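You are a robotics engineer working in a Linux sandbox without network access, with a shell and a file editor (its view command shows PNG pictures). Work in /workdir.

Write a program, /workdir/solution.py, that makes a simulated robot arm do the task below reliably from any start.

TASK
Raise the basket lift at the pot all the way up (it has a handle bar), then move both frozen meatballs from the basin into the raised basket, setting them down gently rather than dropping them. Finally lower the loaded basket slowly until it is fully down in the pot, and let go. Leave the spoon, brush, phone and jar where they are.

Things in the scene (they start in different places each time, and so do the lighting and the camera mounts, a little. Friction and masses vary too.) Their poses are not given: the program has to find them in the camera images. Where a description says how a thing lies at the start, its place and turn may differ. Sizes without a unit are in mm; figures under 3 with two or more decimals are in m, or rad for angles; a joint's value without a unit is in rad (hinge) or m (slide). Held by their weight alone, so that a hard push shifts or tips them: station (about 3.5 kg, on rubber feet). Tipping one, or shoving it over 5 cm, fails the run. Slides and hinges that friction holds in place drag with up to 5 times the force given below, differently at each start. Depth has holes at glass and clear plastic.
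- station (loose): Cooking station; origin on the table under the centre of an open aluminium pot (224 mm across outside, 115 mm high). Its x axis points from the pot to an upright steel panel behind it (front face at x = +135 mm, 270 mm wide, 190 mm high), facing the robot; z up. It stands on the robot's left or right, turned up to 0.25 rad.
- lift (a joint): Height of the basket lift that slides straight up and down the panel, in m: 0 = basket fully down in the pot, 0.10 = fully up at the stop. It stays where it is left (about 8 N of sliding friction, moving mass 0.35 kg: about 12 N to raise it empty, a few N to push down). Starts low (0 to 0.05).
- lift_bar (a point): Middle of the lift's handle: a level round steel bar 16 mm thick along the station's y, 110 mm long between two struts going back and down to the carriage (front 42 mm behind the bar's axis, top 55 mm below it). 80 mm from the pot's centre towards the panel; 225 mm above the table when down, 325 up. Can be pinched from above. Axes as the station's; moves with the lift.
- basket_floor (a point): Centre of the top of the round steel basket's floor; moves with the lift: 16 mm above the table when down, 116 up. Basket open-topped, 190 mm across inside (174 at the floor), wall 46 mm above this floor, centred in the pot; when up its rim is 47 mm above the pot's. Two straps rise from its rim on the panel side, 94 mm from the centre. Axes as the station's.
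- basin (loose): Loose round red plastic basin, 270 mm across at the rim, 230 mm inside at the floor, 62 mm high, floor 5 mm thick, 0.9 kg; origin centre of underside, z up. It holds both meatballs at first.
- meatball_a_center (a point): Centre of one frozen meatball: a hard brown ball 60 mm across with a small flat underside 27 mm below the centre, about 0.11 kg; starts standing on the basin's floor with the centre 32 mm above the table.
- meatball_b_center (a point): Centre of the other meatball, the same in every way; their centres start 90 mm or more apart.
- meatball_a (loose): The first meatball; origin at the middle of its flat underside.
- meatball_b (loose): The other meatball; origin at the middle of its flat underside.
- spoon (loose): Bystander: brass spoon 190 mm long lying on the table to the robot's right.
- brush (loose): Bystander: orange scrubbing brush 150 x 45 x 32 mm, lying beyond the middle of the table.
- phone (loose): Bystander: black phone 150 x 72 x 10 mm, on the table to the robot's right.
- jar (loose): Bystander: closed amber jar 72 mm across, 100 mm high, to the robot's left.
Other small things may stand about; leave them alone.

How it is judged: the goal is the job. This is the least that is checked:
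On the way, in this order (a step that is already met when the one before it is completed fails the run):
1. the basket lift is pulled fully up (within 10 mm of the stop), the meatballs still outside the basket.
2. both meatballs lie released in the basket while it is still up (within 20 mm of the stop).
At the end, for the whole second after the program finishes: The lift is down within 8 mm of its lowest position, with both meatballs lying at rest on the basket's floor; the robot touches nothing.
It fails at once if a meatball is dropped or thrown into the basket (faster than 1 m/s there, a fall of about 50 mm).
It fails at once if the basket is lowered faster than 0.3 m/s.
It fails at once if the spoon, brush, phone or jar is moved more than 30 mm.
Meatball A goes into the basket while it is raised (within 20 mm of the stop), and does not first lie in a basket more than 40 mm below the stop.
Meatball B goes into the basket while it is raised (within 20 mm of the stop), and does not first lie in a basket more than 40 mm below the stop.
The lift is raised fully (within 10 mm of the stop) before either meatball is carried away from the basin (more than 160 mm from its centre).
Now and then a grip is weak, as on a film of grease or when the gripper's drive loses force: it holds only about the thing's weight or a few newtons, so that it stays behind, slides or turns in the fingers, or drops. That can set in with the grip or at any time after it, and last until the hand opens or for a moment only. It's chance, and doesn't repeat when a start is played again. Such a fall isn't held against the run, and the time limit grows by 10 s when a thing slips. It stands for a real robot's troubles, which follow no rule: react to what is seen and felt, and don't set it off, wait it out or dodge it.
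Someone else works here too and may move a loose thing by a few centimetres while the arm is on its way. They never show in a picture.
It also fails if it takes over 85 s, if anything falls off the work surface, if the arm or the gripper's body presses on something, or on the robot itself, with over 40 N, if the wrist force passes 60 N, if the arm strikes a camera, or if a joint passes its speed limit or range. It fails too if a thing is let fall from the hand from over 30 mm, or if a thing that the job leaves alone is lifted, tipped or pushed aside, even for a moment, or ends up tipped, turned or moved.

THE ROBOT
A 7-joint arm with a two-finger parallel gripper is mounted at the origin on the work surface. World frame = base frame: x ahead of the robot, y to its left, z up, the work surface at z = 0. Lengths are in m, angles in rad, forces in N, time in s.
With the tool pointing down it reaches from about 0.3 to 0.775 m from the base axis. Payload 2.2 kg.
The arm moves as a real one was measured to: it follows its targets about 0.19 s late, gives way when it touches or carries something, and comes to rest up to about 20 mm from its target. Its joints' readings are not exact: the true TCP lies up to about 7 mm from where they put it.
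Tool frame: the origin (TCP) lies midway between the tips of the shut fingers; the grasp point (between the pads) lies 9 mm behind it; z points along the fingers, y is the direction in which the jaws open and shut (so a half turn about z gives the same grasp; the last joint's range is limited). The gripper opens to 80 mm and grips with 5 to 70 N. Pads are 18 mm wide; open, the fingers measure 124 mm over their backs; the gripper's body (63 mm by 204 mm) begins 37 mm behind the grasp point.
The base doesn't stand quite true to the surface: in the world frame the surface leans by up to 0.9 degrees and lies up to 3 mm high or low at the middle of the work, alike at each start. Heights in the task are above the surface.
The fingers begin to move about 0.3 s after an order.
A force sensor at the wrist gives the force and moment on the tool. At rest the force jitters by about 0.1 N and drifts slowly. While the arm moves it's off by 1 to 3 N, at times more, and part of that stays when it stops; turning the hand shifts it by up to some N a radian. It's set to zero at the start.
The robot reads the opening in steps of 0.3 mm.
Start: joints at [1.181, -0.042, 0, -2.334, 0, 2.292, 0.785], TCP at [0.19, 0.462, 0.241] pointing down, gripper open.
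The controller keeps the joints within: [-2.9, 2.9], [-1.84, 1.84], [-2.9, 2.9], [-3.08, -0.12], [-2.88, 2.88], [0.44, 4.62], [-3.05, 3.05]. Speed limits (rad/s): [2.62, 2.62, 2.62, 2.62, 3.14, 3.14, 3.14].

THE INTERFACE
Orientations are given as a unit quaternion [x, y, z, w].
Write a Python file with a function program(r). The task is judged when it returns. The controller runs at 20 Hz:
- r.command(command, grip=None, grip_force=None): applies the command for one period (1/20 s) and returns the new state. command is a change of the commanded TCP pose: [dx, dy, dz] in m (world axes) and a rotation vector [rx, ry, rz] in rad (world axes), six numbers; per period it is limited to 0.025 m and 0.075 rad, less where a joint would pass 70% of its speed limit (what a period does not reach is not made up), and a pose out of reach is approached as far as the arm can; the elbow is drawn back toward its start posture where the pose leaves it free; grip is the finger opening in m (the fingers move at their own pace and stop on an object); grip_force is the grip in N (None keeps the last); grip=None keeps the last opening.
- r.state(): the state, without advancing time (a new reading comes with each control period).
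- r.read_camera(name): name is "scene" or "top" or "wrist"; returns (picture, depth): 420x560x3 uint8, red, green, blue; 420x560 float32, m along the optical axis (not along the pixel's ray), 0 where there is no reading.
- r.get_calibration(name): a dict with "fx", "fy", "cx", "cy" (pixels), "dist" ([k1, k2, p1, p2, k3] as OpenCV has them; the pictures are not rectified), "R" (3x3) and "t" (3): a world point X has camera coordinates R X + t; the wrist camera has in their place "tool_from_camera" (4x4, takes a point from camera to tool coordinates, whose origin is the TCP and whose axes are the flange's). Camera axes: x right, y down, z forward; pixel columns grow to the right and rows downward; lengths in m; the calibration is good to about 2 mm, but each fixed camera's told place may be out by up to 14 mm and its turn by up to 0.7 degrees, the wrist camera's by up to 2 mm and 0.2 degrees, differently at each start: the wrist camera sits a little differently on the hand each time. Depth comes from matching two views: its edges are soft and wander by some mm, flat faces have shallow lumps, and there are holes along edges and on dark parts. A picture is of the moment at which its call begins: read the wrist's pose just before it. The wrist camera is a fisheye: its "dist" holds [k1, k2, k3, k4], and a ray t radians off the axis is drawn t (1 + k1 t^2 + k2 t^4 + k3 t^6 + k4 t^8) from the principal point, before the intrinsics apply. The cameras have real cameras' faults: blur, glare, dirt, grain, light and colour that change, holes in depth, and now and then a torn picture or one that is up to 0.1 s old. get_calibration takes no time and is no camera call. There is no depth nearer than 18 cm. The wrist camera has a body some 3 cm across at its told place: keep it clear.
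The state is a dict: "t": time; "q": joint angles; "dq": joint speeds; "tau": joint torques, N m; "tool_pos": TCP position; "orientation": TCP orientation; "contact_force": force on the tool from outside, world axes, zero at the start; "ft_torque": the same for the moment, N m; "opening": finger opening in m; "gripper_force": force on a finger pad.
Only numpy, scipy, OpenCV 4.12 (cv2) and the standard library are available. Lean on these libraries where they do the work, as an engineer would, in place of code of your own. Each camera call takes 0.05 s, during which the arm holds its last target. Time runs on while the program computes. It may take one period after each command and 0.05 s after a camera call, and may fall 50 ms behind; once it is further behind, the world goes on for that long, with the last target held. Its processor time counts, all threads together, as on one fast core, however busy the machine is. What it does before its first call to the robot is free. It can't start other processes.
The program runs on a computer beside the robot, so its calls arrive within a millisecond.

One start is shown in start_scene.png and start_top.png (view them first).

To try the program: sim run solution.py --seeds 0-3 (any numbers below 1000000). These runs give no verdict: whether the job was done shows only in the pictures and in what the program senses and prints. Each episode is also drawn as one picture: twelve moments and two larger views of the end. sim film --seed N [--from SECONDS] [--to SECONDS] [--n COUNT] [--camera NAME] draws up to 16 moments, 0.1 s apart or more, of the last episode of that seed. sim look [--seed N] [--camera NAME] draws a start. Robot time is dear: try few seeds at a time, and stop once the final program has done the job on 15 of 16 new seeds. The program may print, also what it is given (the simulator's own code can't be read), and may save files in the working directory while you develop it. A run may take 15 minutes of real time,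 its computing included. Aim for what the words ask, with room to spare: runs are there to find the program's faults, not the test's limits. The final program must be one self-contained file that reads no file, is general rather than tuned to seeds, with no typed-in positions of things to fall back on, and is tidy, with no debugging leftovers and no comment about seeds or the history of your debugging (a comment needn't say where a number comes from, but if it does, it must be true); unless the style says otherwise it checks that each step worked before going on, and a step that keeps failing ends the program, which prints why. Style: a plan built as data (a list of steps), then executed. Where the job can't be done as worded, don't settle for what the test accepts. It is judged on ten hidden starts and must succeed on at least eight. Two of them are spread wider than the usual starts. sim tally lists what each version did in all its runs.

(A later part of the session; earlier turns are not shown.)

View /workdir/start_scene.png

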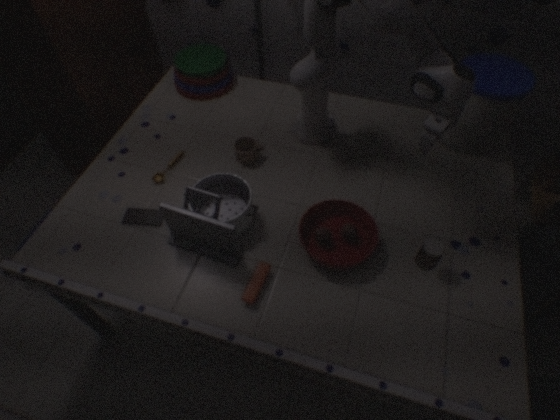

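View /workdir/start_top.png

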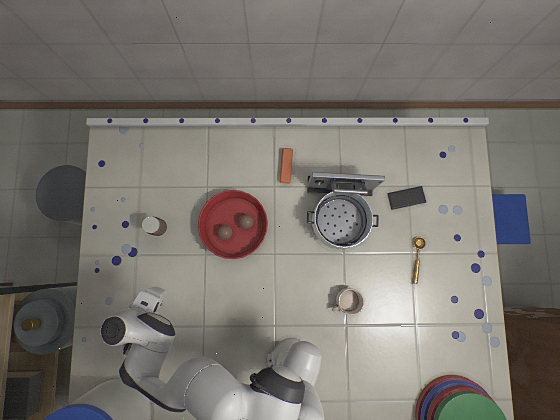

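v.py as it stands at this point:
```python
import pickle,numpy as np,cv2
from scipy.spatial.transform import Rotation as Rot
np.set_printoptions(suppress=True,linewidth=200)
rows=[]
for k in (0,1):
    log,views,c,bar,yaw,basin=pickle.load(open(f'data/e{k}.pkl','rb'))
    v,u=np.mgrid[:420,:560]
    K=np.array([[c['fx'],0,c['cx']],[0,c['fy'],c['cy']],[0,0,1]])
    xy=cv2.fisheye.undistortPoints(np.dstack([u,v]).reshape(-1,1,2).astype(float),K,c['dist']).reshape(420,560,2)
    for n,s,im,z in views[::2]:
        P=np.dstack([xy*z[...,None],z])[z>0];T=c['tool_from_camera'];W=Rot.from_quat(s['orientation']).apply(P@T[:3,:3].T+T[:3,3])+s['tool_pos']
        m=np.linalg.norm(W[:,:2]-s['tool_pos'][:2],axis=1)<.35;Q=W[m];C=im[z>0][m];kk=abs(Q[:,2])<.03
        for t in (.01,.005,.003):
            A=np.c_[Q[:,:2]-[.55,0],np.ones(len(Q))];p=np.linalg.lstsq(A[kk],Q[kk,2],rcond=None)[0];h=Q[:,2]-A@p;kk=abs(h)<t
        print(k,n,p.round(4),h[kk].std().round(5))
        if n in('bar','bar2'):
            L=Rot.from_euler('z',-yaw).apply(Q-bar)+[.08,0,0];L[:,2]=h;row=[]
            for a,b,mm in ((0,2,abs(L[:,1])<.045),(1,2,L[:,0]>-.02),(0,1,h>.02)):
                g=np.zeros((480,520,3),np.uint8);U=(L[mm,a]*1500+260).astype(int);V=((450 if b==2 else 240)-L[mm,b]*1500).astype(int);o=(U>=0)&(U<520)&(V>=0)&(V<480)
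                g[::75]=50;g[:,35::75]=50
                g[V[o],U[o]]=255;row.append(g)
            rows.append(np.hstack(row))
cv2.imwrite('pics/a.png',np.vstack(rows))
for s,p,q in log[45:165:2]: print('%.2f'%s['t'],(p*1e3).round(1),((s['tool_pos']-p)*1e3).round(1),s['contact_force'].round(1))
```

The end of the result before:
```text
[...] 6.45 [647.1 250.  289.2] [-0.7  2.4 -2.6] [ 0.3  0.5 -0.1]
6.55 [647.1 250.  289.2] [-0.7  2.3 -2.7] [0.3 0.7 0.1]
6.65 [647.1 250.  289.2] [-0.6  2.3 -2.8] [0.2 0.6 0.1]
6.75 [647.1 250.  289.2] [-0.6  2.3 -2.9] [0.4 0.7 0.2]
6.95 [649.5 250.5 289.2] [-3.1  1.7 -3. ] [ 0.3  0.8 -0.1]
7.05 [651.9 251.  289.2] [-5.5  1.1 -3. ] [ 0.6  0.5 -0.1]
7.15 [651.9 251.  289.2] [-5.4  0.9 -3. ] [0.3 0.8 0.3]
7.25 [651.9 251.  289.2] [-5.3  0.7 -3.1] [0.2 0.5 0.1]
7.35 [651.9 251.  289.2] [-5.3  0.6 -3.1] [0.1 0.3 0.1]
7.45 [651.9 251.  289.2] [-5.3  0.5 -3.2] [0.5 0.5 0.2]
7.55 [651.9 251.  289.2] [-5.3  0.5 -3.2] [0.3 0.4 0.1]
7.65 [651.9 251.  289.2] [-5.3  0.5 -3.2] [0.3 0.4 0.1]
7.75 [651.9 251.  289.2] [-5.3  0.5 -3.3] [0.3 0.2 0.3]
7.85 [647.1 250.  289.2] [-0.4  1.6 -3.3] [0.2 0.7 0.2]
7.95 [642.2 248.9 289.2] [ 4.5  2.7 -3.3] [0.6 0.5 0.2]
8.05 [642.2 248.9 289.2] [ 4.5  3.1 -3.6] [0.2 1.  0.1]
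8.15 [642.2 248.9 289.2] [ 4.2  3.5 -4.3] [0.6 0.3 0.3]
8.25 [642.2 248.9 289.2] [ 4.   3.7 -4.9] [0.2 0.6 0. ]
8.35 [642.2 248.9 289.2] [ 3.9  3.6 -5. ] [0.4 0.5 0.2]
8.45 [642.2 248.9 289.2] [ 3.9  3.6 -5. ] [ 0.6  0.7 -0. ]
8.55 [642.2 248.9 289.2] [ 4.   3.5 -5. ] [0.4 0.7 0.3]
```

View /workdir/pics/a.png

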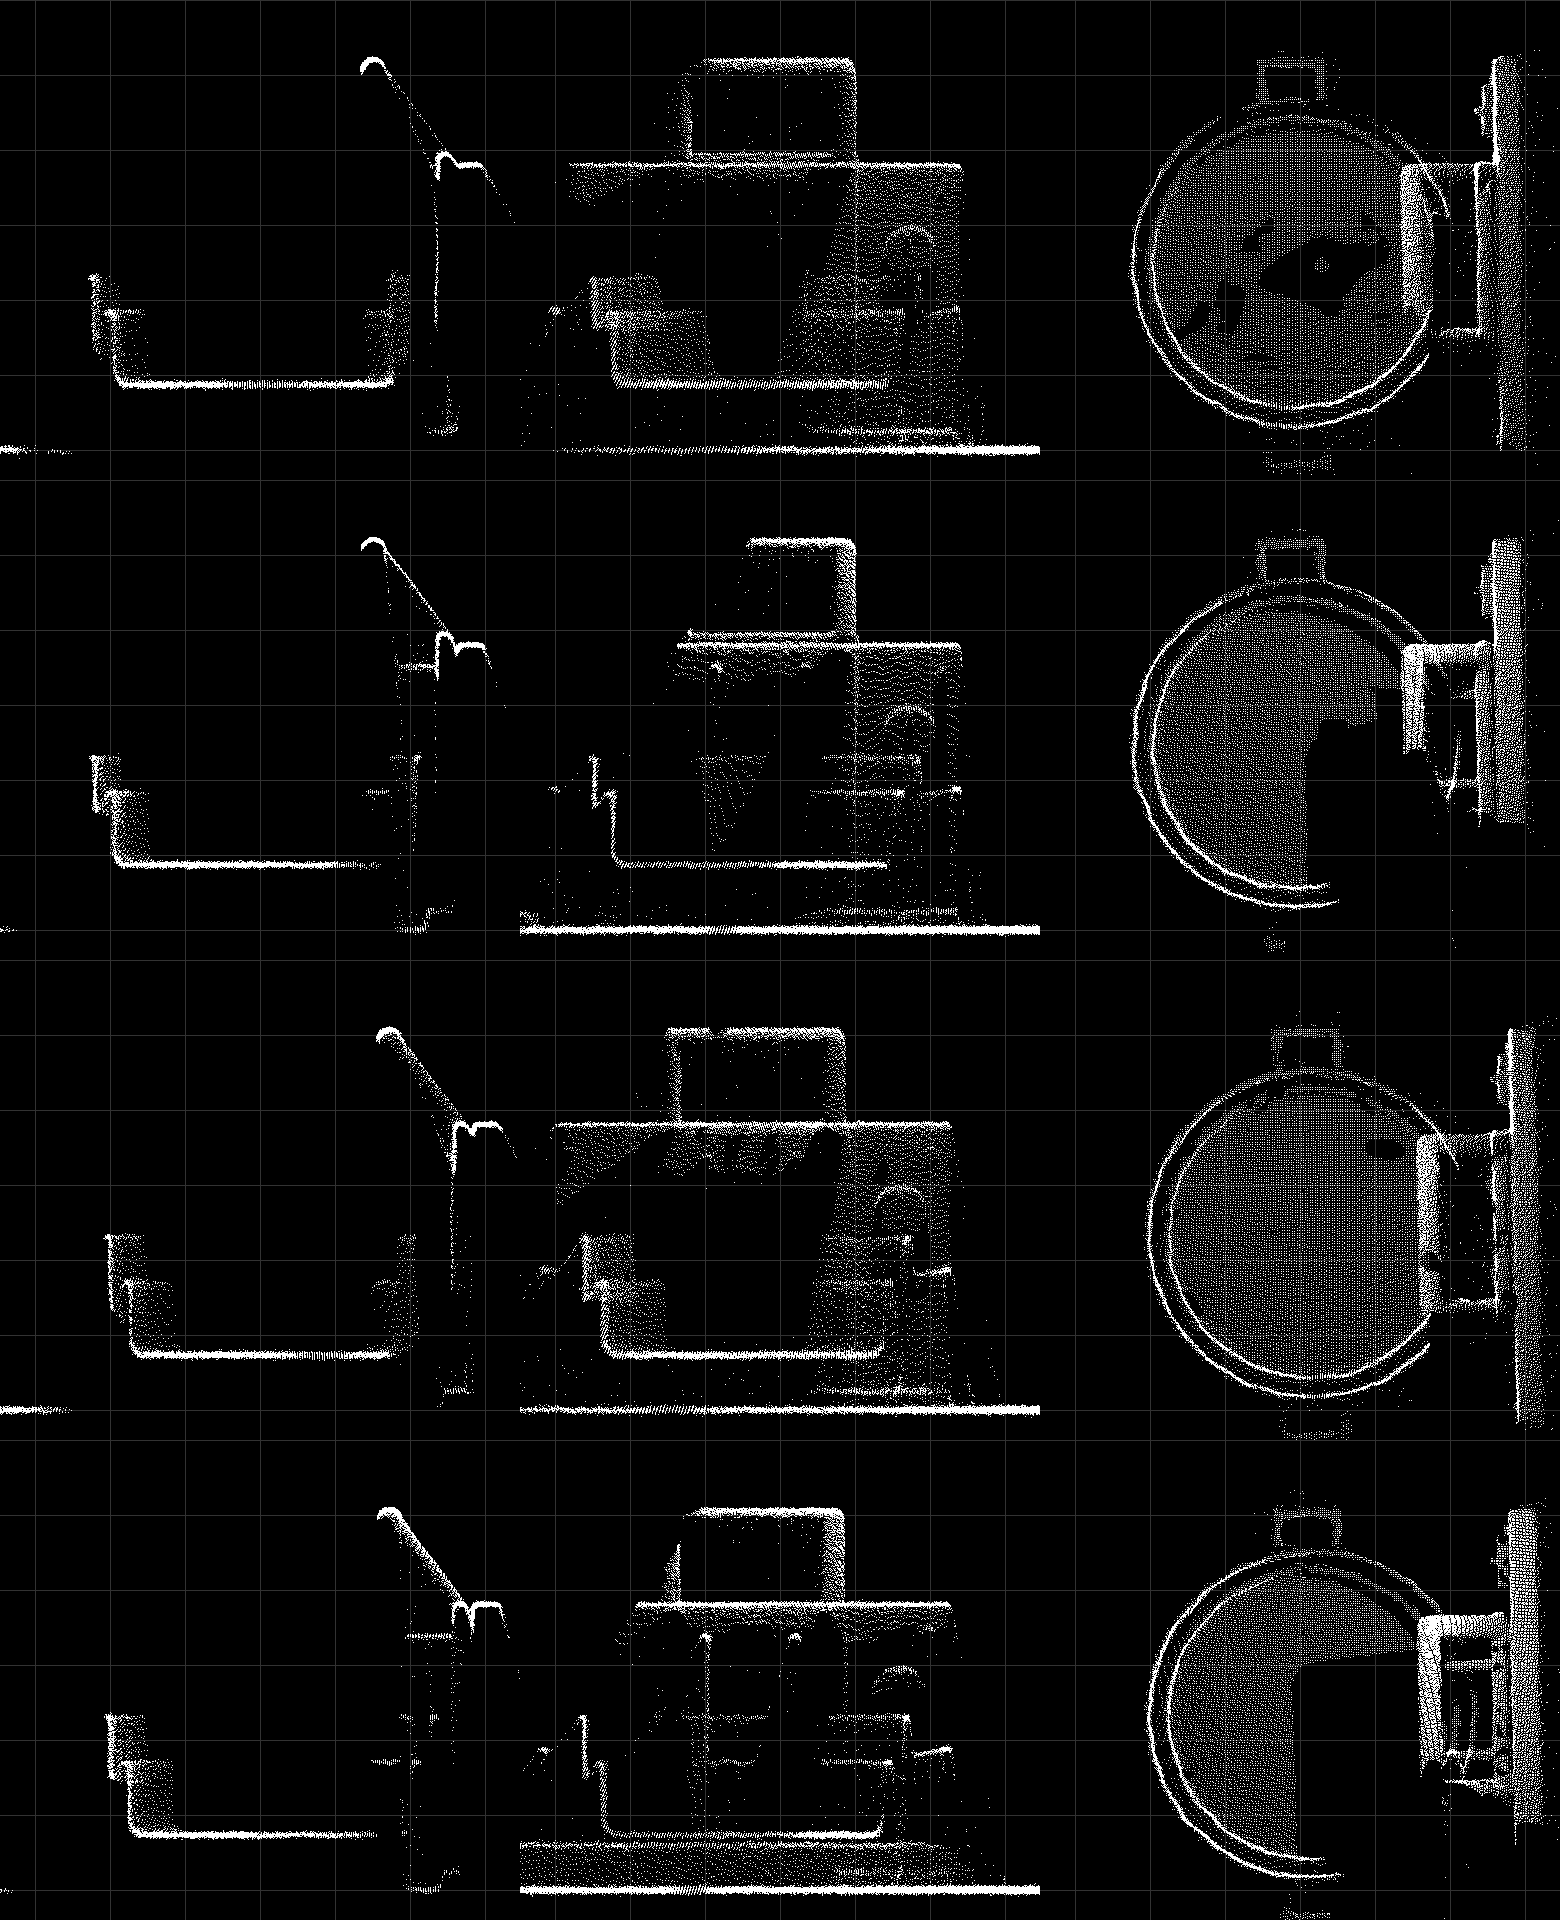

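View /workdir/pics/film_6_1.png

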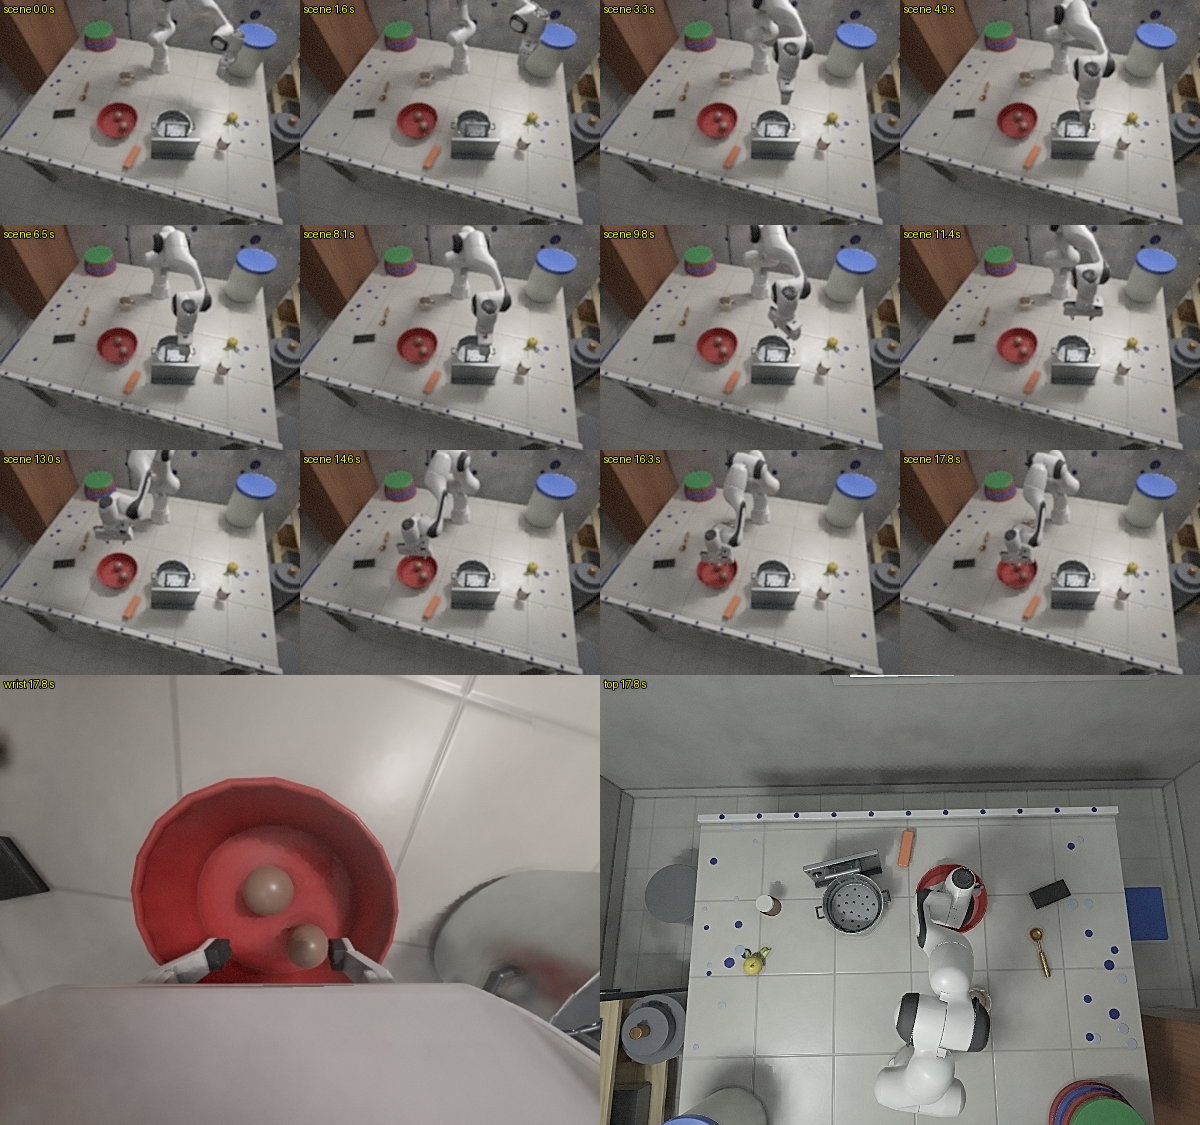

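```bash
cd /workdir; cat > solution.py <<'E'
"""Raise the basket lift, set both meatballs into the basket and lower it again.

The fixed cameras find things roughly; the wrist camera measures them just before
each contact and checks the result after it. The job is the list PLAN at the end.
"""
from collections import deque, namedtuple

import cv2
import numpy as np
from scipy import ndimage
from scipy.optimize import least_squares
from scipy.spatial import cKDTree
from scipy.spatial.transform import Rotation

cv2.setNumThreads(1)

# The station, in its own frame with the lift down (m).
STROKE = 0.100
POT_RADIUS, POT_HEIGHT = 0.1105, 0.115
BASKET_RADIUS, BASKET_FLOOR, BASKET_WALL = 0.095, 0.016, 0.046
BAR_X, BAR_Z, BAR_RADIUS, BAR_HALF = 0.080, 0.225, 0.008, 0.055
PANEL_X, PANEL_HALF, PANEL_HEIGHT = 0.135, 0.135, 0.190
LIFT_TOLERANCE = 0.005      # this near to an end counts as being there
LIFT_SAG = 0.010            # a basket that sank further while loading is raised again

# The meatballs (m).
BALL_RADIUS, BALL_SEAT = 0.030, 0.027

# The robot.
DT = 0.05
LAG = 4                     # periods by which the arm trails its target
PAD = 0.009                 # from the TCP back to the grasp point
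PALM = 0.046                # from the TCP back to the gripper's body
OPEN = 0.080
TURN_RANGE = (-1.6, 3.6)    # hand heading less the arm's bearing: inside joint 7's range
REACH = (0.28, 0.79)
TRAVEL, CARRY, APPROACH, CREEP = 0.35, 0.22, 0.10, 0.04     # m/s
TURN_SPEED = 1.2            # rad/s
BAR_GRIP, BALL_GRIP = 70.0, 35.0                            # N
BUMP = 9.0                  # N, an unexpected contact
LIFT_FORCE_LIMIT = 50.0     # N
SAFE_HEIGHT = 0.39          # TCP height that clears the raised bar
UP = np.array([0.0, 0.0, 1.0])


class StepFailed(Exception):
    """One attempt at a step did not work; the message says why."""


def require(condition, why):
    if not condition:
        raise StepFailed(why)


def heading(angle):
    return np.array([np.cos(angle), np.sin(angle), 0.0])


def apart(a, b):
    """Horizontal distance between points."""
    return np.linalg.norm(np.asarray(a)[..., :2] - np.asarray(b)[..., :2], axis=-1)


def box_distance(points, low, high):
    """Signed distance from points to an axis-aligned box."""
    q = np.maximum(np.asarray(low) - points, points - np.asarray(high))
    return np.linalg.norm(np.maximum(q, 0), axis=-1) + np.minimum(q.max(axis=-1), 0)


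# --------------------------------------------------------------------------- motion

def pose(position, turn, lean=(0.0, 0.0)):
    """A hand pose: TCP position, heading of the tool's x axis, horizontal rotation vector."""
    return np.r_[position, turn, lean[:2]]


def attitude(p):
    return Rotation.from_rotvec([p[4], p[5], 0]) * Rotation.from_euler("xz", [np.pi, p[3]])


def at_height(p, z):
    return np.r_[p[:2], z, p[3:]]


class Arm:
    """Follows paths, with a learnt offset that makes up for sag and joint friction."""

    def __init__(self, robot):
        self.robot = robot
        self.state = robot.state()
        x_axis = self.rotation.apply([1, 0, 0])
        self.goal = pose(self.position, np.arctan2(x_axis[1], x_axis[0]))
        self.offset = np.zeros(6)
        self.sent = (self.position, self.rotation)
        self.trail = deque([self.goal] * (LAG + 1), maxlen=LAG + 1)
        self.forces = deque([self.state["contact_force"]], maxlen=3)
        self.speed = 0.0

    @property
    def position(self):
        return np.array(self.state["tool_pos"])

    @property
    def rotation(self):
        return Rotation.from_quat(self.state["orientation"])

    @property
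    def force(self):
        return np.mean(self.forces, axis=0)

    @property
    def opening(self):
        return self.state["opening"]

    def error(self, p):
        return np.r_[p[:3] - self.position, (attitude(p) * self.rotation.inv()).as_rotvec()]

    def tick(self, gain=0.0, **grip):
        """Command the present goal for one period; gain is the offset's learning rate."""
        self.offset = np.clip(self.offset + gain * self.error(self.trail[0]), -0.08, 0.08)
        position = self.goal[:3] + self.offset[:3]
        rotation = Rotation.from_rotvec(self.offset[3:]) * attitude(self.goal)
        change = np.r_[position - self.sent[0], (rotation * self.sent[1].inv()).as_rotvec()]
        before, then = self.position, self.state["t"]
        self.state = self.robot.command(change, **grip)
        self.speed = np.linalg.norm(self.position - before) / max(self.state["t"] - then, DT)
        self.sent = (position, rotation)
        self.trail.append(self.goal)
        self.forces.append(self.state["contact_force"])

    def wait(self, seconds):
        for _ in range(round(seconds / DT)):
            self.tick()

    def halt(self):
        """Take back the part of the path that the arm has not yet followed."""
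        for goal in list(self.trail)[-2::-1]:
            self.goal = goal
            self.tick()

    def move(self, *waypoints, speed=TRAVEL, within=None, watch=None):
        """Go through the waypoints, rounding the corners, and fail at a bump.

        within: then come to rest this near to the end. watch: a check for each period.
        """
        knots = np.array([self.goal, *waypoints])
        legs = np.diff(knots, axis=0)
        durations = np.maximum(np.linalg.norm(legs[:, :3], axis=1) / speed,
                               np.linalg.norm(legs[:, 3:], axis=1) / TURN_SPEED)
        times = np.r_[0, np.cumsum(durations + 1e-6)]
        samples = np.arange(-3 * DT, times[-1] + 5 * DT, DT)
        path = np.column_stack([np.interp(samples, times, column) for column in knots.T])
        window = np.hanning(11)
        path = ndimage.convolve1d(path, window / window.sum(), axis=0, mode="nearest")
        slow = np.max(speed) <= APPROACH
        unloaded = self.force

        def advance(gain):
            self.tick(gain)
            try:
                push = np.linalg.norm(self.force - unloaded)
                require(push < (BUMP if slow else 2 * BUMP), "the hand bumped into something")
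                if watch:
                    watch()
            except StepFailed:
                self.halt()
                raise

        for goal in path:
            self.goal = goal
            advance(0.08 if slow else 0.0)
        if within is not None:
            for period in range(30):
                near = np.linalg.norm(self.error(self.goal)[:3]) < within
                if near and self.speed < 0.012:
                    break
                advance(0.0 if near or period < LAG else 0.16)

    def grip(self, opening, force=None):
        """Work the fingers and wait until they stand still."""
        self.tick(grip=opening, grip_force=force)
        self.wait(0.35)
        recent = deque(maxlen=4)
        for _ in range(40):
            self.tick()
            recent.append(self.opening)
            if len(recent) == recent.maxlen and np.ptp(recent) < 0.0005:
                break


# ----------------------------------------------------------------------- perception

class Camera:
    def __init__(self, robot, name):
        self.robot, self.name = robot, name
        c = self.calibration = robot.get_calibration(name)
        matrix = np.array([[c["fx"], 0, c["cx"]], [0, c["fy"], c["cy"]], [0, 0, 1]])
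        self.stride = 2 if name == "wrist" else 1
        v, u = np.mgrid[:420:self.stride, :560:self.stride]
        undistort = cv2.fisheye.undistortPoints if name == "wrist" else cv2.undistortPoints
        flat = undistort(np.dstack([u, v]).reshape(-1, 1, 2).astype(float), matrix,
                         np.asarray(c["dist"], float)).reshape(-1, 2)
        self.rays = np.c_[flat, np.ones(len(flat))]

    def shoot(self):
        """Colour and depth for each ray, and the camera's rotation and place in the world."""
        c = self.calibration
        if self.name == "wrist":
            state, mount = self.robot.state(), np.asarray(c["tool_from_camera"])
            tool = Rotation.from_quat(state["orientation"]).as_matrix()
            rotation, eye = tool @ mount[:3, :3], tool @ mount[:3, 3] + state["tool_pos"]
        else:
            rotation = np.asarray(c["R"]).T
            eye = -rotation @ c["t"]
        picture, depth = self.robot.read_camera(self.name)
        s = self.stride
        return picture[::s, ::s].reshape(-1, 3), depth[::s, ::s].ravel(), rotation, eye

    def view(self):
        colours, depth, rotation, eye = self.shoot()
        points = (self.rays * depth[:, None]) @ rotation.T + eye
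        keep = ((depth > 0) & (points[:, 0] > 0) & (points[:, 2] > -0.05) & (points[:, 2] < 0.5)
                & (np.hypot(points[:, 0], points[:, 1]) < 0.98))
        return View(points[keep], colours[keep], 0.002 if self.name == "wrist" else 0.004)


def tint(colours):
    """Colours without their brightness: log(red / green) and log(green / blue)."""
    return -np.diff(np.log(np.asarray(colours, float) + 4), axis=-1)


class View:
    """A coloured cloud of world points and their heights above the table."""

    def __init__(self, points, colours, noise):
        self.points, self.colours, self.noise = points, colours, noise
        skip = len(points) // 4000 + 1
        sample, tints = points[::skip], tint(colours[::skip])
        low = np.abs(sample[:, 2]) < 0.035
        plain = low & (tints[:, 0] < 0.35)          # leaves out the red basin's floor
        design, table = np.c_[sample[:, :2], np.ones(len(sample))], plain
        for band in (0.012, 0.006, 0.004, 0.004):
            require(table.sum() > 100, "the camera does not show the table")
            self.plane = np.linalg.lstsq(design[table], sample[table, 2], rcond=None)[0]
            table = plain & (np.abs(design @ self.plane - sample[:, 2]) < band)
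        self.table_tint = np.median(tints[table], axis=0)
        self.heights = points[:, 2] - points[:, :2] @ self.plane[:2] - self.plane[2]


class Station:
    """The station standing on a table plane, with its lift at some height."""

    def __init__(self, x, y, yaw, lift, plane):
        self.yaw, self.lift = yaw, lift
        self.origin = np.array([x, y, plane @ [x, y, 1]])
        slope = Rotation.from_rotvec([plane[1], -plane[0], 0])
        self.axes = (slope * Rotation.from_rotvec(yaw * UP)).as_matrix()

    def world(self, x, y, z):
        return self.origin + self.axes @ [x, y, z]

    def local(self, points):
        return (points - self.origin) @ self.axes

    def lean(self, angle):
        """The rotation vector that leans the top of the hand away from the panel."""
        return -angle * self.axes[:, 1]

    def holds(self, ball):
        x, y, z = self.local(ball)
        return (np.hypot(x, y) < BASKET_RADIUS - 0.015
                and abs(z - BASKET_FLOOR - self.lift - BALL_SEAT) < 0.015)

    def distances(self, points):
        """From each point to the pot, basket wall, basket floor, panel, carriage and bar."""
        p = self.local(points)
        x, y, z = np.moveaxis(p, -1, 0)
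        radius, floor, bar = np.hypot(x, y), BASKET_FLOOR + self.lift, BAR_Z + self.lift
        past_bar = np.maximum(np.abs(y) - BAR_HALF, 0)
        return np.abs([
            np.hypot(radius - POT_RADIUS, np.maximum(z - POT_HEIGHT, 0)),
            np.hypot(radius - BASKET_RADIUS, z - np.clip(z, floor, floor + BASKET_WALL)),
            np.hypot(np.maximum(radius - BASKET_RADIUS, 0), z - floor),
            box_distance(p, (PANEL_X, -PANEL_HALF, 0), (PANEL_X + 0.02, PANEL_HALF, PANEL_HEIGHT)),
            box_distance(p, (BAR_X + 0.042, -BAR_HALF, bar - 0.17), (PANEL_X, BAR_HALF, bar - 0.055)),
            np.sqrt((x - BAR_X) ** 2 + (z - bar) ** 2 + past_bar ** 2) - BAR_RADIUS])


def fit_station(view, place, yaw):
    """Fit the station's shape near a guess; None if the view does not bear it out."""
    points = view.points[(view.heights > 0.011) & (view.heights < 0.345)
                         & (apart(view.points, place) < 0.24)]
    if len(points) < 300:
        return None
    points = np.random.default_rng(0).permutation(points)[:2000]
    few = points[:400]

    def misfit(values, sample):
        return Station(*values, view.plane).distances(sample).min(axis=0)

    def best_lift(xy):
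        return min(np.linspace(0, STROKE, 11),
                   key=lambda lift: np.minimum(misfit([*xy, yaw, lift], few), 0.012).sum())

    shifts = np.mgrid[-5:6, -5:6, :1].reshape(3, -1).T * 0.012
    costs = misfit([*place[:2], yaw, best_lift(place[:2])], few - shifts[:, None])
    xy = place[:2] + shifts[np.minimum(costs, 0.015).sum(axis=1).argmin(), :2]
    values = np.r_[xy, yaw, best_lift(xy)]
    for scale in (3 * view.noise, view.noise):
        # The last residual keeps the guessed yaw when only round parts are in sight.
        values = least_squares(lambda v: np.r_[misfit(v, points), 0.05 * (v[2] - yaw)], values,
                               loss="arctan", f_scale=scale, x_scale=[1, 1, 8, 1],
                               ftol=1e-4, max_nfev=12).x
    station = Station(*values, view.plane)
    matched = station.distances(points) < 2 * view.noise
    over_pot = apart(points, station.origin) < POT_RADIUS + 0.01
    good = (matched[:2].sum() > 60 and matched[2].sum() > 40
            and matched.any(axis=0)[over_pot].mean() > 0.45
            and -0.01 < station.lift < STROKE + 0.01)
    return station if good else None


def find_station(view):
    """Find the station anywhere, by its panel: a long, thin thing of the right height."""
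    tall = (view.heights > PANEL_HEIGHT - 0.035) & (view.heights < PANEL_HEIGHT + 0.01)
    xy = view.points[tall, :2]
    cells = tuple(((xy + 1) / 0.01).astype(int).T)
    grid = np.zeros((200, 200), bool)
    grid[cells] = True
    labels, count = ndimage.label(ndimage.binary_dilation(grid))
    for label in range(1, count + 1):
        blob = xy[labels[cells] == label]
        if len(blob) < 80:
            continue
        spread, axes = np.linalg.eigh(np.cov(blob.T))
        if spread[0] < 0.025 ** 2 and 0.055 ** 2 < spread[1] < 0.11 ** 2:
            back = axes[:, 0] * np.sign(axes[:, 0] @ blob.mean(axis=0))
            station = fit_station(view, blob.mean(axis=0) - PANEL_X * back,
                                  np.arctan2(back[1], back[0]))
            if station:
                return station
    return None


Ball = namedtuple("Ball", "centre tint")


def find_balls(view, place=(0.0, 0.0), radius=1.0, floor=0.0):
    """Brown spheres of a meatball's size that lie at the height floor, near a place."""
    keep = ((view.heights > floor + 0.030) & (view.heights < floor + 0.085)
            & (apart(view.points, place) < radius + BALL_RADIUS))
    points, colours, heights = view.points[keep], view.colours[keep], view.heights[keep] - floor
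    if len(points) < 30:
        return []
    cell, corner = 0.005, points[:, :2].min(axis=0) - 0.02
    cells = ((points[:, :2] - corner) / cell).astype(int)
    relief = np.zeros(cells.max(axis=0) + 5)
    np.maximum.at(relief, tuple(cells.T), heights)
    relief = cv2.GaussianBlur(cv2.morphologyEx(relief, cv2.MORPH_CLOSE, np.ones((3, 3))), (0, 0), 2)
    peaks = np.argwhere((relief == cv2.dilate(relief, np.ones((7, 7)))) & (relief > 0.036))
    tree, balls = cKDTree(points[:, :2]), []
    for xy in corner + (peaks + 0.5) * cell:
        cap = tree.query_ball_point(xy, 0.8 * BALL_RADIUS)
        if len(cap) < 30:
            continue
        centre = np.r_[xy, np.percentile(points[cap, 2], 90) - BALL_RADIUS]
        for _ in range(2):
            surface = points[cap]
            centre = least_squares(lambda c: np.linalg.norm(surface - c, axis=1) - BALL_RADIUS,
                                   centre, loss="cauchy", f_scale=view.noise, max_nfev=6).x
            cap = tree.query_ball_point(centre[:2], 0.9 * BALL_RADIUS) or cap
        spokes = points[cap] - centre
        matched = np.abs(np.linalg.norm(spokes, axis=1) - BALL_RADIUS) < 1.3 * view.noise
        if matched.sum() < 30 or matched.mean() < 0.75:
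            continue
        broad = np.linalg.eigvalsh(np.cov(spokes[matched, :2].T))[0] > 0.008 ** 2
        colour = np.median(tint(colours[cap]), axis=0)
        red, yellow = colour - view.table_tint
        brown = 0.05 < red < 0.6 and -0.05 < yellow < 0.55
        if broad and brown and all(apart(centre, ball.centre) > BALL_RADIUS for ball in balls):
            balls.append(Ball(centre, colour))
    return balls


def ball_in_place(camera, ball):
    """Does the ball's colour still fill its outline? For use too near for depth."""
    colours, _, rotation, eye = camera.shoot()
    towards = (ball.centre - eye) @ rotation
    along = camera.rays @ towards / np.linalg.norm(camera.rays, axis=1)
    inside = along ** 2 > towards @ towards - (0.85 * BALL_RADIUS) ** 2
    inside &= camera.rays[:, 1] < 0.55              # beyond this lies the gripper's body
    alike = np.linalg.norm(tint(colours[inside]) - ball.tint, axis=1) < 0.2
    return alike.sum() >= 0.75 * len(alike)


# -------------------------------------------------------- choosing grasps and places

def allowed_turn(position, turn):
    bearing = np.arctan2(position[1], position[0])
    return np.clip(turn, bearing + TURN_RANGE[0], bearing + TURN_RANGE[1])


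def grasp_for(centre, points, liked_turn):
    """The upright grasp of a ball that leaves the hand most room among the points."""
    tcp = centre - (PAD - 0.002) * UP
    near = points[(apart(points, centre) < 0.16) & (points[:, 2] > tcp[2] - 0.008)]
    near = near[np.linalg.norm(near - centre, axis=1) > BALL_RADIUS + 0.012] - tcp
    near = near[::len(near) // 800 + 1]
    hand = [((-0.011, -0.058, 0), (0.011, 0.058, PALM)),            # fingers
            ((-0.032, -0.102, PALM), (0.032, 0.102, 0.3)),          # body
            ((0.030, -0.040, 0.07), (0.090, 0.030, 0.3))]           # camera

    def merit(turn):
        local = Rotation.from_rotvec(-turn * UP).apply(near)
        room = [box_distance(local, *part).min(initial=0.02) for part in hand]
        return min(room) + 0.5 * room[0] - 0.004 * abs(turn - liked_turn)

    turns = np.unique(allowed_turn(centre, liked_turn + np.arange(-16, 17) * np.pi / 16))
    return pose(tcp, max(turns, key=merit))


def spot_in_basket(taken):
    """Where to set a ball down (station x, y), given the balls already in the basket."""
    spots = np.mgrid[-0.064:0.0301:0.002, -0.05:0.0501:0.002].reshape(2, -1).T
    discs = [(spots, BALL_RADIUS)] + [(spots + [0, side], 0.012) for side in (-0.044, 0.044)]
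    room = np.full(len(spots), 0.016)
    for centres, radius in discs:                   # the ball and the two opened fingers
        room = np.minimum(room, BASKET_RADIUS - apart(centres, (0, 0)) - radius)
        for other in taken:
            room = np.minimum(room, apart(centres, other) - BALL_RADIUS - radius)
    return spots[np.argmax(room - 0.05 * spots[:, 0] - 0.05 * np.abs(spots[:, 1]))]


# -------------------------------------------------------------------------- the job

class Job:
    """What is known of the scene, and the actions and checks that the plan is made of."""

    def __init__(self, robot):
        self.top, self.scene, self.wrist = (Camera(robot, n) for n in ("top", "scene", "wrist"))
        self.arm = Arm(robot)
        self.station = None
        self.surroundings = None    # points seen from above at the start
        self.waiting = []           # centres of the balls still to be fetched
        self.loaded = []            # centres of the balls in the basket
        self.lookalikes = []        # centres of ball-like things that were never in the basin

    # Looking.

    def survey(self):
        view = self.top.view()
        self.station, self.surroundings = find_station(view), view.points
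        self.waiting, self.lookalikes = [], []
        for ball in find_balls(view):
            ring = np.abs(apart(view.points, ball.centre) - 0.045) < 0.008
            in_basin = np.median(tint(view.colours[ring])[:, 0]) > view.table_tint[0] + 0.15
            (self.waiting if in_basin else self.lookalikes).append(ball.centre)

    def measure_station(self):
        """Update the station, its lift and its load from where the hand is."""
        for _ in range(3):
            view = self.wrist.view()
            station = fit_station(view, self.station.origin, self.station.yaw)
            if station:
                self.station = station
                balls = find_balls(view, station.origin, 0.07, BASKET_FLOOR + station.lift)
                self.loaded = [ball.centre for ball in balls if station.holds(ball.centre)]
                return
        self.station = find_station(self.scene.view()) or self.station
        raise StepFailed("the wrist camera does not show the station")

    def travel(self, target):
        """Take the empty hand to a viewpoint, by way of a height that clears everything."""
        start = self.arm.goal
        route = []
        if apart(start, target) > 0.10 or abs(start[3] - target[3]) > 0.3:
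            low = max(start[2], target[2]) < 0.2 and apart(start, target) < 0.10
            height = 0.2 if low else SAFE_HEIGHT
            route = [at_height(p, max(p[2], height)) for p in (start, target)]
        self.arm.move(*route, target, within=0.012)

    def over_bar(self):
        s = self.station
        return pose(s.world(0, -0.02, BAR_Z + s.lift + 0.125), s.yaw + np.pi / 2, s.lean(0.15))

    def over_basket(self, x=-0.025, y=0.0, z=0.305):
        """Jaws along the panel, with the wrist and its camera away from the bar."""
        s = self.station
        position = s.world(x, y, z)
        return pose(position, allowed_turn(position, s.yaw + np.pi), s.lean(0.13))

    def is_loose_meatball(self, ball):
        return (apart(ball.centre, self.station.origin) > POT_RADIUS
                and all(apart(ball.centre, other) > 0.045 for other in self.lookalikes))

    def search(self):
        """Look all over the table for a lost ball, moving the arm out of the way."""
        for bearing in (np.arctan2(self.arm.goal[1], self.arm.goal[0]), 0.0, 0.7, -0.7):
            self.travel(pose(0.42 * heading(bearing) + SAFE_HEIGHT * UP, bearing + np.pi))
            for camera in (self.wrist, self.top, self.scene):
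                self.waiting = [ball.centre for ball in find_balls(camera.view())
                                if self.is_loose_meatball(ball)]
                if self.waiting:
                    return
        raise StepFailed("a meatball is nowhere to be seen")

    # The lift.

    def move_lift(self, height):
        arm = self.arm
        self.travel(self.over_bar())
        self.measure_station()
        s = self.station
        bar = s.world(BAR_X, 0, BAR_Z + s.lift)
        # Leaning about the round bar brings a distant one within easy reach.
        lean = s.lean(np.clip(4 * (apart(bar, (0, 0)) - 0.68), 0, 0.3))
        back = Rotation.from_rotvec(lean).apply(UP)
        grasp = pose(bar - (PAD + 0.002) * back, s.yaw + np.pi / 2, lean)
        try:
            arm.move(at_height(grasp, grasp[2] + 0.05), speed=CARRY)
            arm.move(grasp, speed=APPROACH, within=0.002)
            unloaded = arm.force
            arm.grip(0.0, BAR_GRIP)
            self.slide_lift(height - s.lift, unloaded)
        finally:
            s.lift = np.clip(s.lift + arm.position[2] - grasp[2], 0, STROKE)
            arm.grip(OPEN)
            clear = s.world(BAR_X, 0, BAR_Z + s.lift + 0.05)[2]
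            arm.move(at_height(arm.goal, clear), self.over_bar(), within=0.012)

    def slide_lift(self, distance, unloaded):
        """Slide the gripped bar to the stop expected at this distance, and feel for the stop."""
        arm = self.arm
        direction = np.sign(distance) * self.station.axes[:, 2]
        start, drags = arm.position, []
        try:
            for period in range(round(10 / DT)):
                require(abs(arm.opening - 2 * BAR_RADIUS) < 0.005, "the bar is not in the fingers")
                load = arm.force - unloaded
                drag = -load @ direction
                left = abs(distance) - (arm.position - start) @ direction
                require(np.linalg.norm(load) < LIFT_FORCE_LIMIT, "the lift is jammed")
                if left > 0.004 or not drags:
                    drags.append(drag)
                elif drag > np.median(drags[-10:]) + 5 or left < -0.006:
                    return
                speed = min(CREEP, 0.005 * (period + 1), max(0.015, 2 * left))
                sideways = load + drag * direction
                give = 0.002 * (sideways - np.clip(sideways, -2, 2))
                arm.goal = arm.goal + pose((speed * direction + give) * DT, 0)
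                arm.tick()
        finally:
            self.relax(unloaded)

    def relax(self, unloaded):
        """Take the strain out of the arm, so that it does not spring when the hand opens."""
        arm = self.arm
        for _ in range(20):
            load = arm.force - unloaded
            if np.linalg.norm(load) < 4:
                break
            arm.goal = arm.goal + pose(np.clip(0.003 * load, -0.05, 0.05) * DT, 0)
            arm.tick()

    def keep_lift_up(self):
        if self.station.lift < STROKE - LIFT_SAG:
            self.move_lift(STROKE)
            self.lift_is_at(STROKE)

    # The meatballs.

    def holding_ball(self):
        return 1.5 * BALL_RADIUS < self.arm.opening < 2.2 * BALL_RADIUS

    def still_holding(self):
        require(self.holding_ball(), "the meatball slipped out of the fingers")

    def sight_ball(self):
        """Hover over the next ball; return it, measured, and a grasp for it."""
        if not self.waiting:
            self.search()
        centre = self.waiting[0]
        require(REACH[0] < apart(centre, (0, 0)) < REACH[1], "a meatball lies out of reach")
        grasp = grasp_for(centre, self.surroundings, self.station.yaw + 0.85 * np.pi)
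        for _ in range(3):
            turn = grasp[3]
            height = 0.13 if apart(centre, self.station.origin) > 0.27 else 0.20
            self.travel(pose(centre + height * UP - 0.025 * heading(turn), turn))
            view = self.wrist.view()
            balls = sorted(filter(self.is_loose_meatball, find_balls(view, centre, 0.22)),
                           key=lambda ball: apart(ball.centre, centre))
            self.waiting = [ball.centre for ball in balls]
            if balls:
                shift, centre = apart(balls[0].centre, centre), balls[0].centre
                grasp = grasp_for(centre, view.points, turn)
                if shift < 0.04 and abs(grasp[3] - turn) < 0.8:
                    return balls[0], grasp
        raise StepFailed("the meatball is not where it was last seen")

    def pick_ball(self):
        """Grip the next ball; return its centre in the tool frame."""
        arm = self.arm
        ball, grasp = self.sight_ball()
        arm.move(at_height(grasp, grasp[2] + 0.06), speed=APPROACH, within=0.004)
        require(any(ball_in_place(self.wrist, ball) for _ in range(2)), "the meatball has moved")
        arm.move(grasp, speed=0.7 * APPROACH, within=0.002)
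        arm.grip(0.0, BALL_GRIP)
        require(self.holding_ball(), "the fingers missed the meatball")
        return arm.rotation.inv().apply(ball.centre - arm.position) * [1, 0, 1]

    def carry_ball(self):
        arm, target = self.arm, self.over_basket()
        risen = at_height(arm.goal, 0.25)
        halfway = np.r_[(risen[:3] + target[:3]) / 2, target[3:]]
        arm.move(at_height(arm.goal, arm.goal[2] + 0.03), risen, halfway, target,
                 speed=np.array([APPROACH, CARRY, CARRY, CARRY]), within=0.012,
                 watch=self.still_holding)

    def set_ball_down(self, held):
        """Lower the ball to the measured floor: feeling for it would push the lift down."""
        arm = self.arm
        self.measure_station()
        s = self.station
        x, y = spot_in_basket([s.local(centre) for centre in self.loaded])
        down = self.over_basket(x, y, BASKET_FLOOR + s.lift + BALL_SEAT + 0.002)
        down[:3] -= attitude(down).apply(held)
        arm.move(self.over_basket(min(x, 0), y, 0.22), at_height(down, down[2] + 0.06),
                 speed=CARRY, watch=self.still_holding)
        arm.move(at_height(down, down[2] + 0.015), down, speed=np.array([0.7 * APPROACH, CREEP / 2]),
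                 within=0.0015, watch=self.still_holding)
        arm.grip(OPEN - 0.006)

    def load_ball(self, count):
        """See to it that count balls are in the basket."""
        if len(self.loaded) >= count:
            return
        self.keep_lift_up()
        try:
            held = self.pick_ball()
            self.carry_ball()
            self.set_ball_down(held)
            self.waiting.pop(0)
        finally:
            self.withdraw()

    def withdraw(self):
        """Leave a ball, whether or not all went well, and rise clear with the hand open."""
        arm = self.arm
        if self.holding_ball():
            self.put_down_here()
        if arm.opening < 2 * BALL_RADIUS:
            if arm.position[2] > 0.15:
                self.waiting = []                   # it fell, and may be anywhere
            arm.grip(OPEN)
        x, y, z = self.station.local(arm.position)
        if np.hypot(x, y) < BASKET_RADIUS:
            arm.move(self.over_basket(x, y, max(z, 0.19)), self.over_basket(min(x, 0), y, max(z, 0.22)),
                     self.over_basket(), speed=CARRY, within=0.012)
            arm.tick(grip=OPEN)
        elif z < 0.16:
            arm.move(at_height(arm.goal, 0.16), speed=CARRY)
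        if not self.waiting:
            self.travel(self.over_basket())
            self.measure_station()

    def put_down_here(self):
        """Lower a held ball until it touches something, and let go."""
        try:
            self.arm.move(at_height(self.arm.goal, 0.005), speed=CREEP, watch=self.still_holding)
        except StepFailed:
            pass
        self.arm.grip(OPEN - 0.006)

    # Checks.

    def all_found(self):
        require(self.station, "the station is not in the top camera's picture")
        require(self.waiting, "no meatball is seen in the basin")

    def lift_is_at(self, height):
        self.measure_station()
        require(abs(self.station.lift - height) < LIFT_TOLERANCE,
                f"the lift stands at {1000 * self.station.lift:.0f} mm")

    def basket_holds(self, count):
        for _ in range(3):
            self.measure_station()
            if len(self.loaded) >= count:
                return
        raise StepFailed(f"the basket holds {len(self.loaded)} meatballs, not {count}")


Step = namedtuple("Step", "name action check arguments tries")

PLAN = [
    Step("find the station and the meatballs", Job.survey, Job.all_found, (), 5),
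    Step("raise the lift", Job.move_lift, Job.lift_is_at, (STROKE,), 4),
    Step("load the first meatball", Job.load_ball, Job.basket_holds, (1,), 5),
    Step("load the second meatball", Job.load_ball, Job.basket_holds, (2,), 5),
    Step("lower the lift", Job.move_lift, Job.lift_is_at, (0.0,), 4),
    Step("see that both meatballs went down with it", None, Job.basket_holds, (2,), 2),
]


def perform(job, step):
    """Try a step until its check passes; False if it never does."""
    for attempt in range(1, step.tries + 1):
        try:
            if step.action:
                step.action(job, *step.arguments)
            step.check(job, *step.arguments)
        except StepFailed as failure:
            print(f"{job.arm.state['t']:5.1f} s  {step.name}: try {attempt} failed, {failure}")
        else:
            print(f"{job.arm.state['t']:5.1f} s  {step.name}: done, lift at "
                  f"{1000 * job.station.lift:.1f} mm, {len(job.loaded)} in the basket")
            return True
    return False


def program(r):
    job = Job(r)
    for step in PLAN:
        if not perform(job, step):
            print(f"Stopped: could not {step.name}, for the reasons above.")
            return
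    print("The job is done.")
E
cat > off.py <<'E'
import pickle,numpy as np,time,solution as S
np.set_printoptions(suppress=True,linewidth=200,precision=4)
class F:
    def get_calibration(s,n): return s.c
    def state(s): return s.s
    def read_camera(s,n): return s.im
f=F()
def st(s): return s and (s.origin,round(s.yaw,3),round(s.lift,4))
ST={}
for i in range(4):
    d=pickle.load(open(f'data/g{i}.pkl','rb'))
    for n in ('top','scene'):
        f.c=d[n+'_cal'];c=S.Camera(f,n)
        for f.im in d[n][:2]:
            t=time.time();v=c.view();t1=time.time();s=S.find_station(v);t2=time.time();b=S.find_balls(v);t3=time.time()
            if n=='top':ST[i]=s
            print(i,n,st(s),[(x.centre,(x.tint-v.table_tint).round(2)) for x in b],np.diff([t,t1,t2,t3]).round(2))
for k in (0,1):
    log,views,f.c,*_=pickle.load(open(f'data/e{k}.pkl','rb'));c=S.Camera(f,'wrist')
    for n,f.s,*f.im in views:
        t=time.time();v=c.view();t1=time.time();s=S.fit_station(v,ST[k].origin+np.random.uniform(-.035,.035,3),ST[k].yaw);t2=time.time();b=S.find_balls(v);t3=time.time()
        if n=='basin':B=b
        print(k,n,st(s),[(x.centre,(x.tint-v.table_tint).round(2)) for x in b],np.diff([t,t1,t2,t3]).round(2))
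        if n=='basin2':print([(S.ball_in_place(c,x),S.ball_in_place(c,x._replace(centre=x.centre+[0,.02,0]))) for x in B])
E
python3 off.py | sed 's/array//g;s/np.float64//g'
```

```text
0 top (([ 0.4861, -0.2585,  0.008 ]), (-0.246), (0.0269)) [(([0.5192, 0.2258, 0.0364]), ([0.18, 0.07])), (([0.6131, 0.2076, 0.036 ]), ([ 0.2, -0. ]))] [0.02 0.07 0.05]
0 top (([ 0.4859, -0.2594,  0.0082]), (-0.234), (0.0271)) [(([0.5192, 0.2211, 0.035 ]), ([0.17, 0.07])), (([0.6132, 0.207 , 0.0346]), ([ 0.2, -0. ]))] [0.01 0.05 0.05]
0 scene (([ 0.472 , -0.2526,  0.0171]), (-0.256), (0.0275)) [(([0.5029, 0.2285, 0.046 ]), ([0.21, 0.03])), (([0.6   , 0.212 , 0.0472]), ([0.25, 0.04]))] [0.01 0.05 0.06]
0 scene (([ 0.4723, -0.2527,  0.0172]), (-0.248), (0.0281)) [(([0.5053, 0.2292, 0.0503]), ([0.21, 0.04])), (([0.5976, 0.2105, 0.048 ]), ([0.23, 0.04]))] [0.01 0.05 0.06]
1 top (([0.5639, 0.2342, 0.0001]), (0.229), (0.0203)) [(([ 0.548 , -0.1417,  0.0297]), ([0.18, 0.08])), (([ 0.6145, -0.0823,  0.0287]), ([0.17, 0.08]))] [0.01 0.06 0.05]
1 top (([0.5634, 0.2345, 0.0001]), (0.229), (0.0195)) [(([ 0.5483, -0.1428,  0.0312]), ([0.18, 0.08])), (([ 0.6157, -0.0809,  0.0296]), ([0.17, 0.09]))] [0.01 0.05 0.05]
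1 scene (([ 0.5837,  0.2149, -0.0054]), (0.229), (0.021)) [(([ 0.5698, -0.1617,  0.026 ]), ([0.22, 0.08])), (([ 0.6338, -0.0989,  0.0252]), ([0.24, 0.06]))] [0.01 0.05 0.07]
1 scene (([ 0.5839,  0.2154, -0.0055]), (0.228), (0.0212)) [(([ 0.5659, -0.1635,  0.0249]), ([0.21, 0.06])), (([ 0.6343, -0.1008,  0.0256]), ([0.23, 0.08])), (([0.8428, 0.013 , 0.0032]), ([0.42, 0.27]))] [0.01 0.05 0.07]
2 top (([ 0.5093, -0.2967,  0.0119]), (-0.199), (0.0333)) [(([0.5029, 0.2602, 0.041 ]), ([0.16, 0.07])), (([0.5653, 0.3208, 0.04  ]), ([0.16, 0.06]))] [0.01 0.05 0.06]
2 top (([ 0.5092, -0.2961,  0.012 ]), (-0.201), (0.0339)) [(([0.503 , 0.2605, 0.0424]), ([0.18, 0.05])), (([0.5641, 0.3204, 0.0414]), ([0.16, 0.06]))] [0.01 0.06 0.04]
2 scene (([ 0.4889, -0.2862, -0.0129]), (-0.207), (0.033)) [(([0.4833, 0.2738, 0.0193]), ([0.2 , 0.05])), (([0.5466, 0.3366, 0.0218]), ([0.2 , 0.06]))] [0.01 0.05 0.05]
2 scene (([ 0.4897, -0.2867, -0.0129]), (-0.204), (0.0336)) [(([0.4847, 0.2709, 0.0204]), ([0.22, 0.05])), (([0.5476, 0.3361, 0.0184]), ([0.19, 0.06]))] [0.01 0.04 0.06]
3 top (([0.554 , 0.183 , 0.0036]), (0.049), (0.0331)) [(([ 0.5474, -0.2704,  0.0358]), ([0.17, 0.08])), (([ 0.5815, -0.1605,  0.0375]), ([0.16, 0.07]))] [0.01 0.06 0.05]
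3 top (([0.5536, 0.1826, 0.0034]), (0.042), (0.033)) [(([ 0.5472, -0.2703,  0.0386]), ([0.17, 0.08])), (([ 0.58  , -0.1588,  0.0385]), ([0.16, 0.07])), (([0.6139, 0.2851, 0.0599]), ([0.07, 0.01]))] [0.01 0.07 0.04]
3 scene (([ 0.5559,  0.1941, -0.0081]), (0.056), (0.0349)) [(([ 0.5545, -0.2591,  0.0277]), ([0.21, 0.07])), (([ 0.5834, -0.1483,  0.0244]), ([0.2 , 0.06]))] [0.01 0.05 0.06]
3 scene (([ 0.5555,  0.1944, -0.008 ]), (0.05), (0.035)) [(([ 0.5557, -0.258 ,  0.0276]), ([0.21, 0.07])), (([ 0.5829, -0.1497,  0.024 ]), ([0.19, 0.06]))] [0.02 0.05 0.06]
0 bar (([ 0.4858, -0.2666,  0.0076]), (-0.229), (0.0275)) [] [0.   0.05 0.02]
0 bar (([ 0.4857, -0.2669,  0.0076]), (-0.229), (0.0276)) [] [0.   0.04 0.03]
0 bar2 (([ 0.486 , -0.2688,  0.0081]), (-0.219), (0.0275)) [] [0.   0.06 0.04]
0 bar2 (([ 0.486 , -0.2688,  0.0081]), (-0.221), (0.0275)) [] [0.   0.06 0.02]
0 bar3 (([ 0.4872, -0.2684,  0.0081]), (-0.211), (0.0275)) [] [0.   0.06 0.02]
0 bar3 (([ 0.4875, -0.2688,  0.0081]), (-0.204), (0.0276)) [] [0.   0.05 0.02]
0 basket (([ 0.487 , -0.266 ,  0.0085]), (-0.226), (0.0276)) [(([0.51  , 0.2182, 0.0296]), ([0.2 , 0.06])), (([0.6059, 0.2034, 0.0298]), ([0.21, 0.06]))] [0.   0.04 0.04]
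0 basket (([ 0.4871, -0.2656,  0.0086]), (-0.228), (0.0275)) [(([0.5099, 0.2175, 0.0291]), ([0.19, 0.06])), (([0.6065, 0.2028, 0.0299]), ([0.21, 0.06]))] [0.   0.05 0.04]
0 basin None [(([0.5185, 0.2231, 0.0362]), ([0.22, 0.11])), (([0.6136, 0.21  , 0.037 ]), ([0.22, 0.11]))] [0.   0.03 0.02]
0 basin None [(([0.5184, 0.2231, 0.0362]), ([0.22, 0.11])), (([0.6136, 0.21  , 0.0371]), ([0.22, 0.11]))] [0.   0.03 0.03]
0 basin2 None [] [0. 0. 0.]
[(np.True_, np.False_), (np.False_, np.False_)]
0 basin2 None [] [0. 0. 0.]
[(np.True_, np.False_), (np.False_, np.False_)]
1 bar (([0.5819, 0.2126, 0.0035]), (0.239), (0.0207)) [] [0.01 0.04 0.03]
1 bar (([0.5819, 0.2122, 0.0035]), (0.236), (0.0207)) [] [0.   0.04 0.04]
1 bar2 (([0.5823, 0.2107, 0.0035]), (0.238), (0.0208)) [] [0.   0.04 0.02]
1 bar2 (([0.5822, 0.2113, 0.0035]), (0.237), (0.0208)) [] [0.   0.04 0.02]
1 bar3 (([0.5832, 0.2112, 0.0036]), (0.304), (0.0208)) [] [0.   0.05 0.01]
1 bar3 (([0.5835, 0.211 , 0.0036]), (0.304), (0.0207)) [] [0.   0.05 0.02]
1 basket (([0.5841, 0.2137, 0.0038]), (0.238), (0.0208)) [(([ 0.5704, -0.1684,  0.0397]), ([0.21, 0.1 ])), (([ 0.6384, -0.107 ,  0.04  ]), ([0.2, 0.1]))] [0.   0.06 0.04]
1 basket (([0.5841, 0.2136, 0.0038]), (0.238), (0.0207)) [(([ 0.5708, -0.1679,  0.0401]), ([0.21, 0.1 ])), (([ 0.6388, -0.1075,  0.0403]), ([0.2, 0.1]))] [0.   0.05 0.03]
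1 basin (([0.5772, 0.2106, 0.0001]), (0.229), (0.0209)) [(([ 0.5646, -0.1676,  0.0376]), ([0.21, 0.1 ])), (([ 0.6315, -0.1062,  0.037 ]), ([0.2, 0.1]))] [0.   0.04 0.04]
1 basin (([0.5771, 0.2107, 0.0001]), (0.229), (0.0209)) [(([ 0.5645, -0.1676,  0.0375]), ([0.21, 0.1 ])), (([ 0.6314, -0.1064,  0.0369]), ([0.2, 0.1]))] [0.   0.04 0.04]
1 basin2 None [] [0.   0.03 0.  ]
[(np.True_, np.False_), (np.True_, np.True_)]
1 basin2 None [] [0.   0.03 0.  ]
[(np.True_, np.False_), (np.True_, np.True_)]
```

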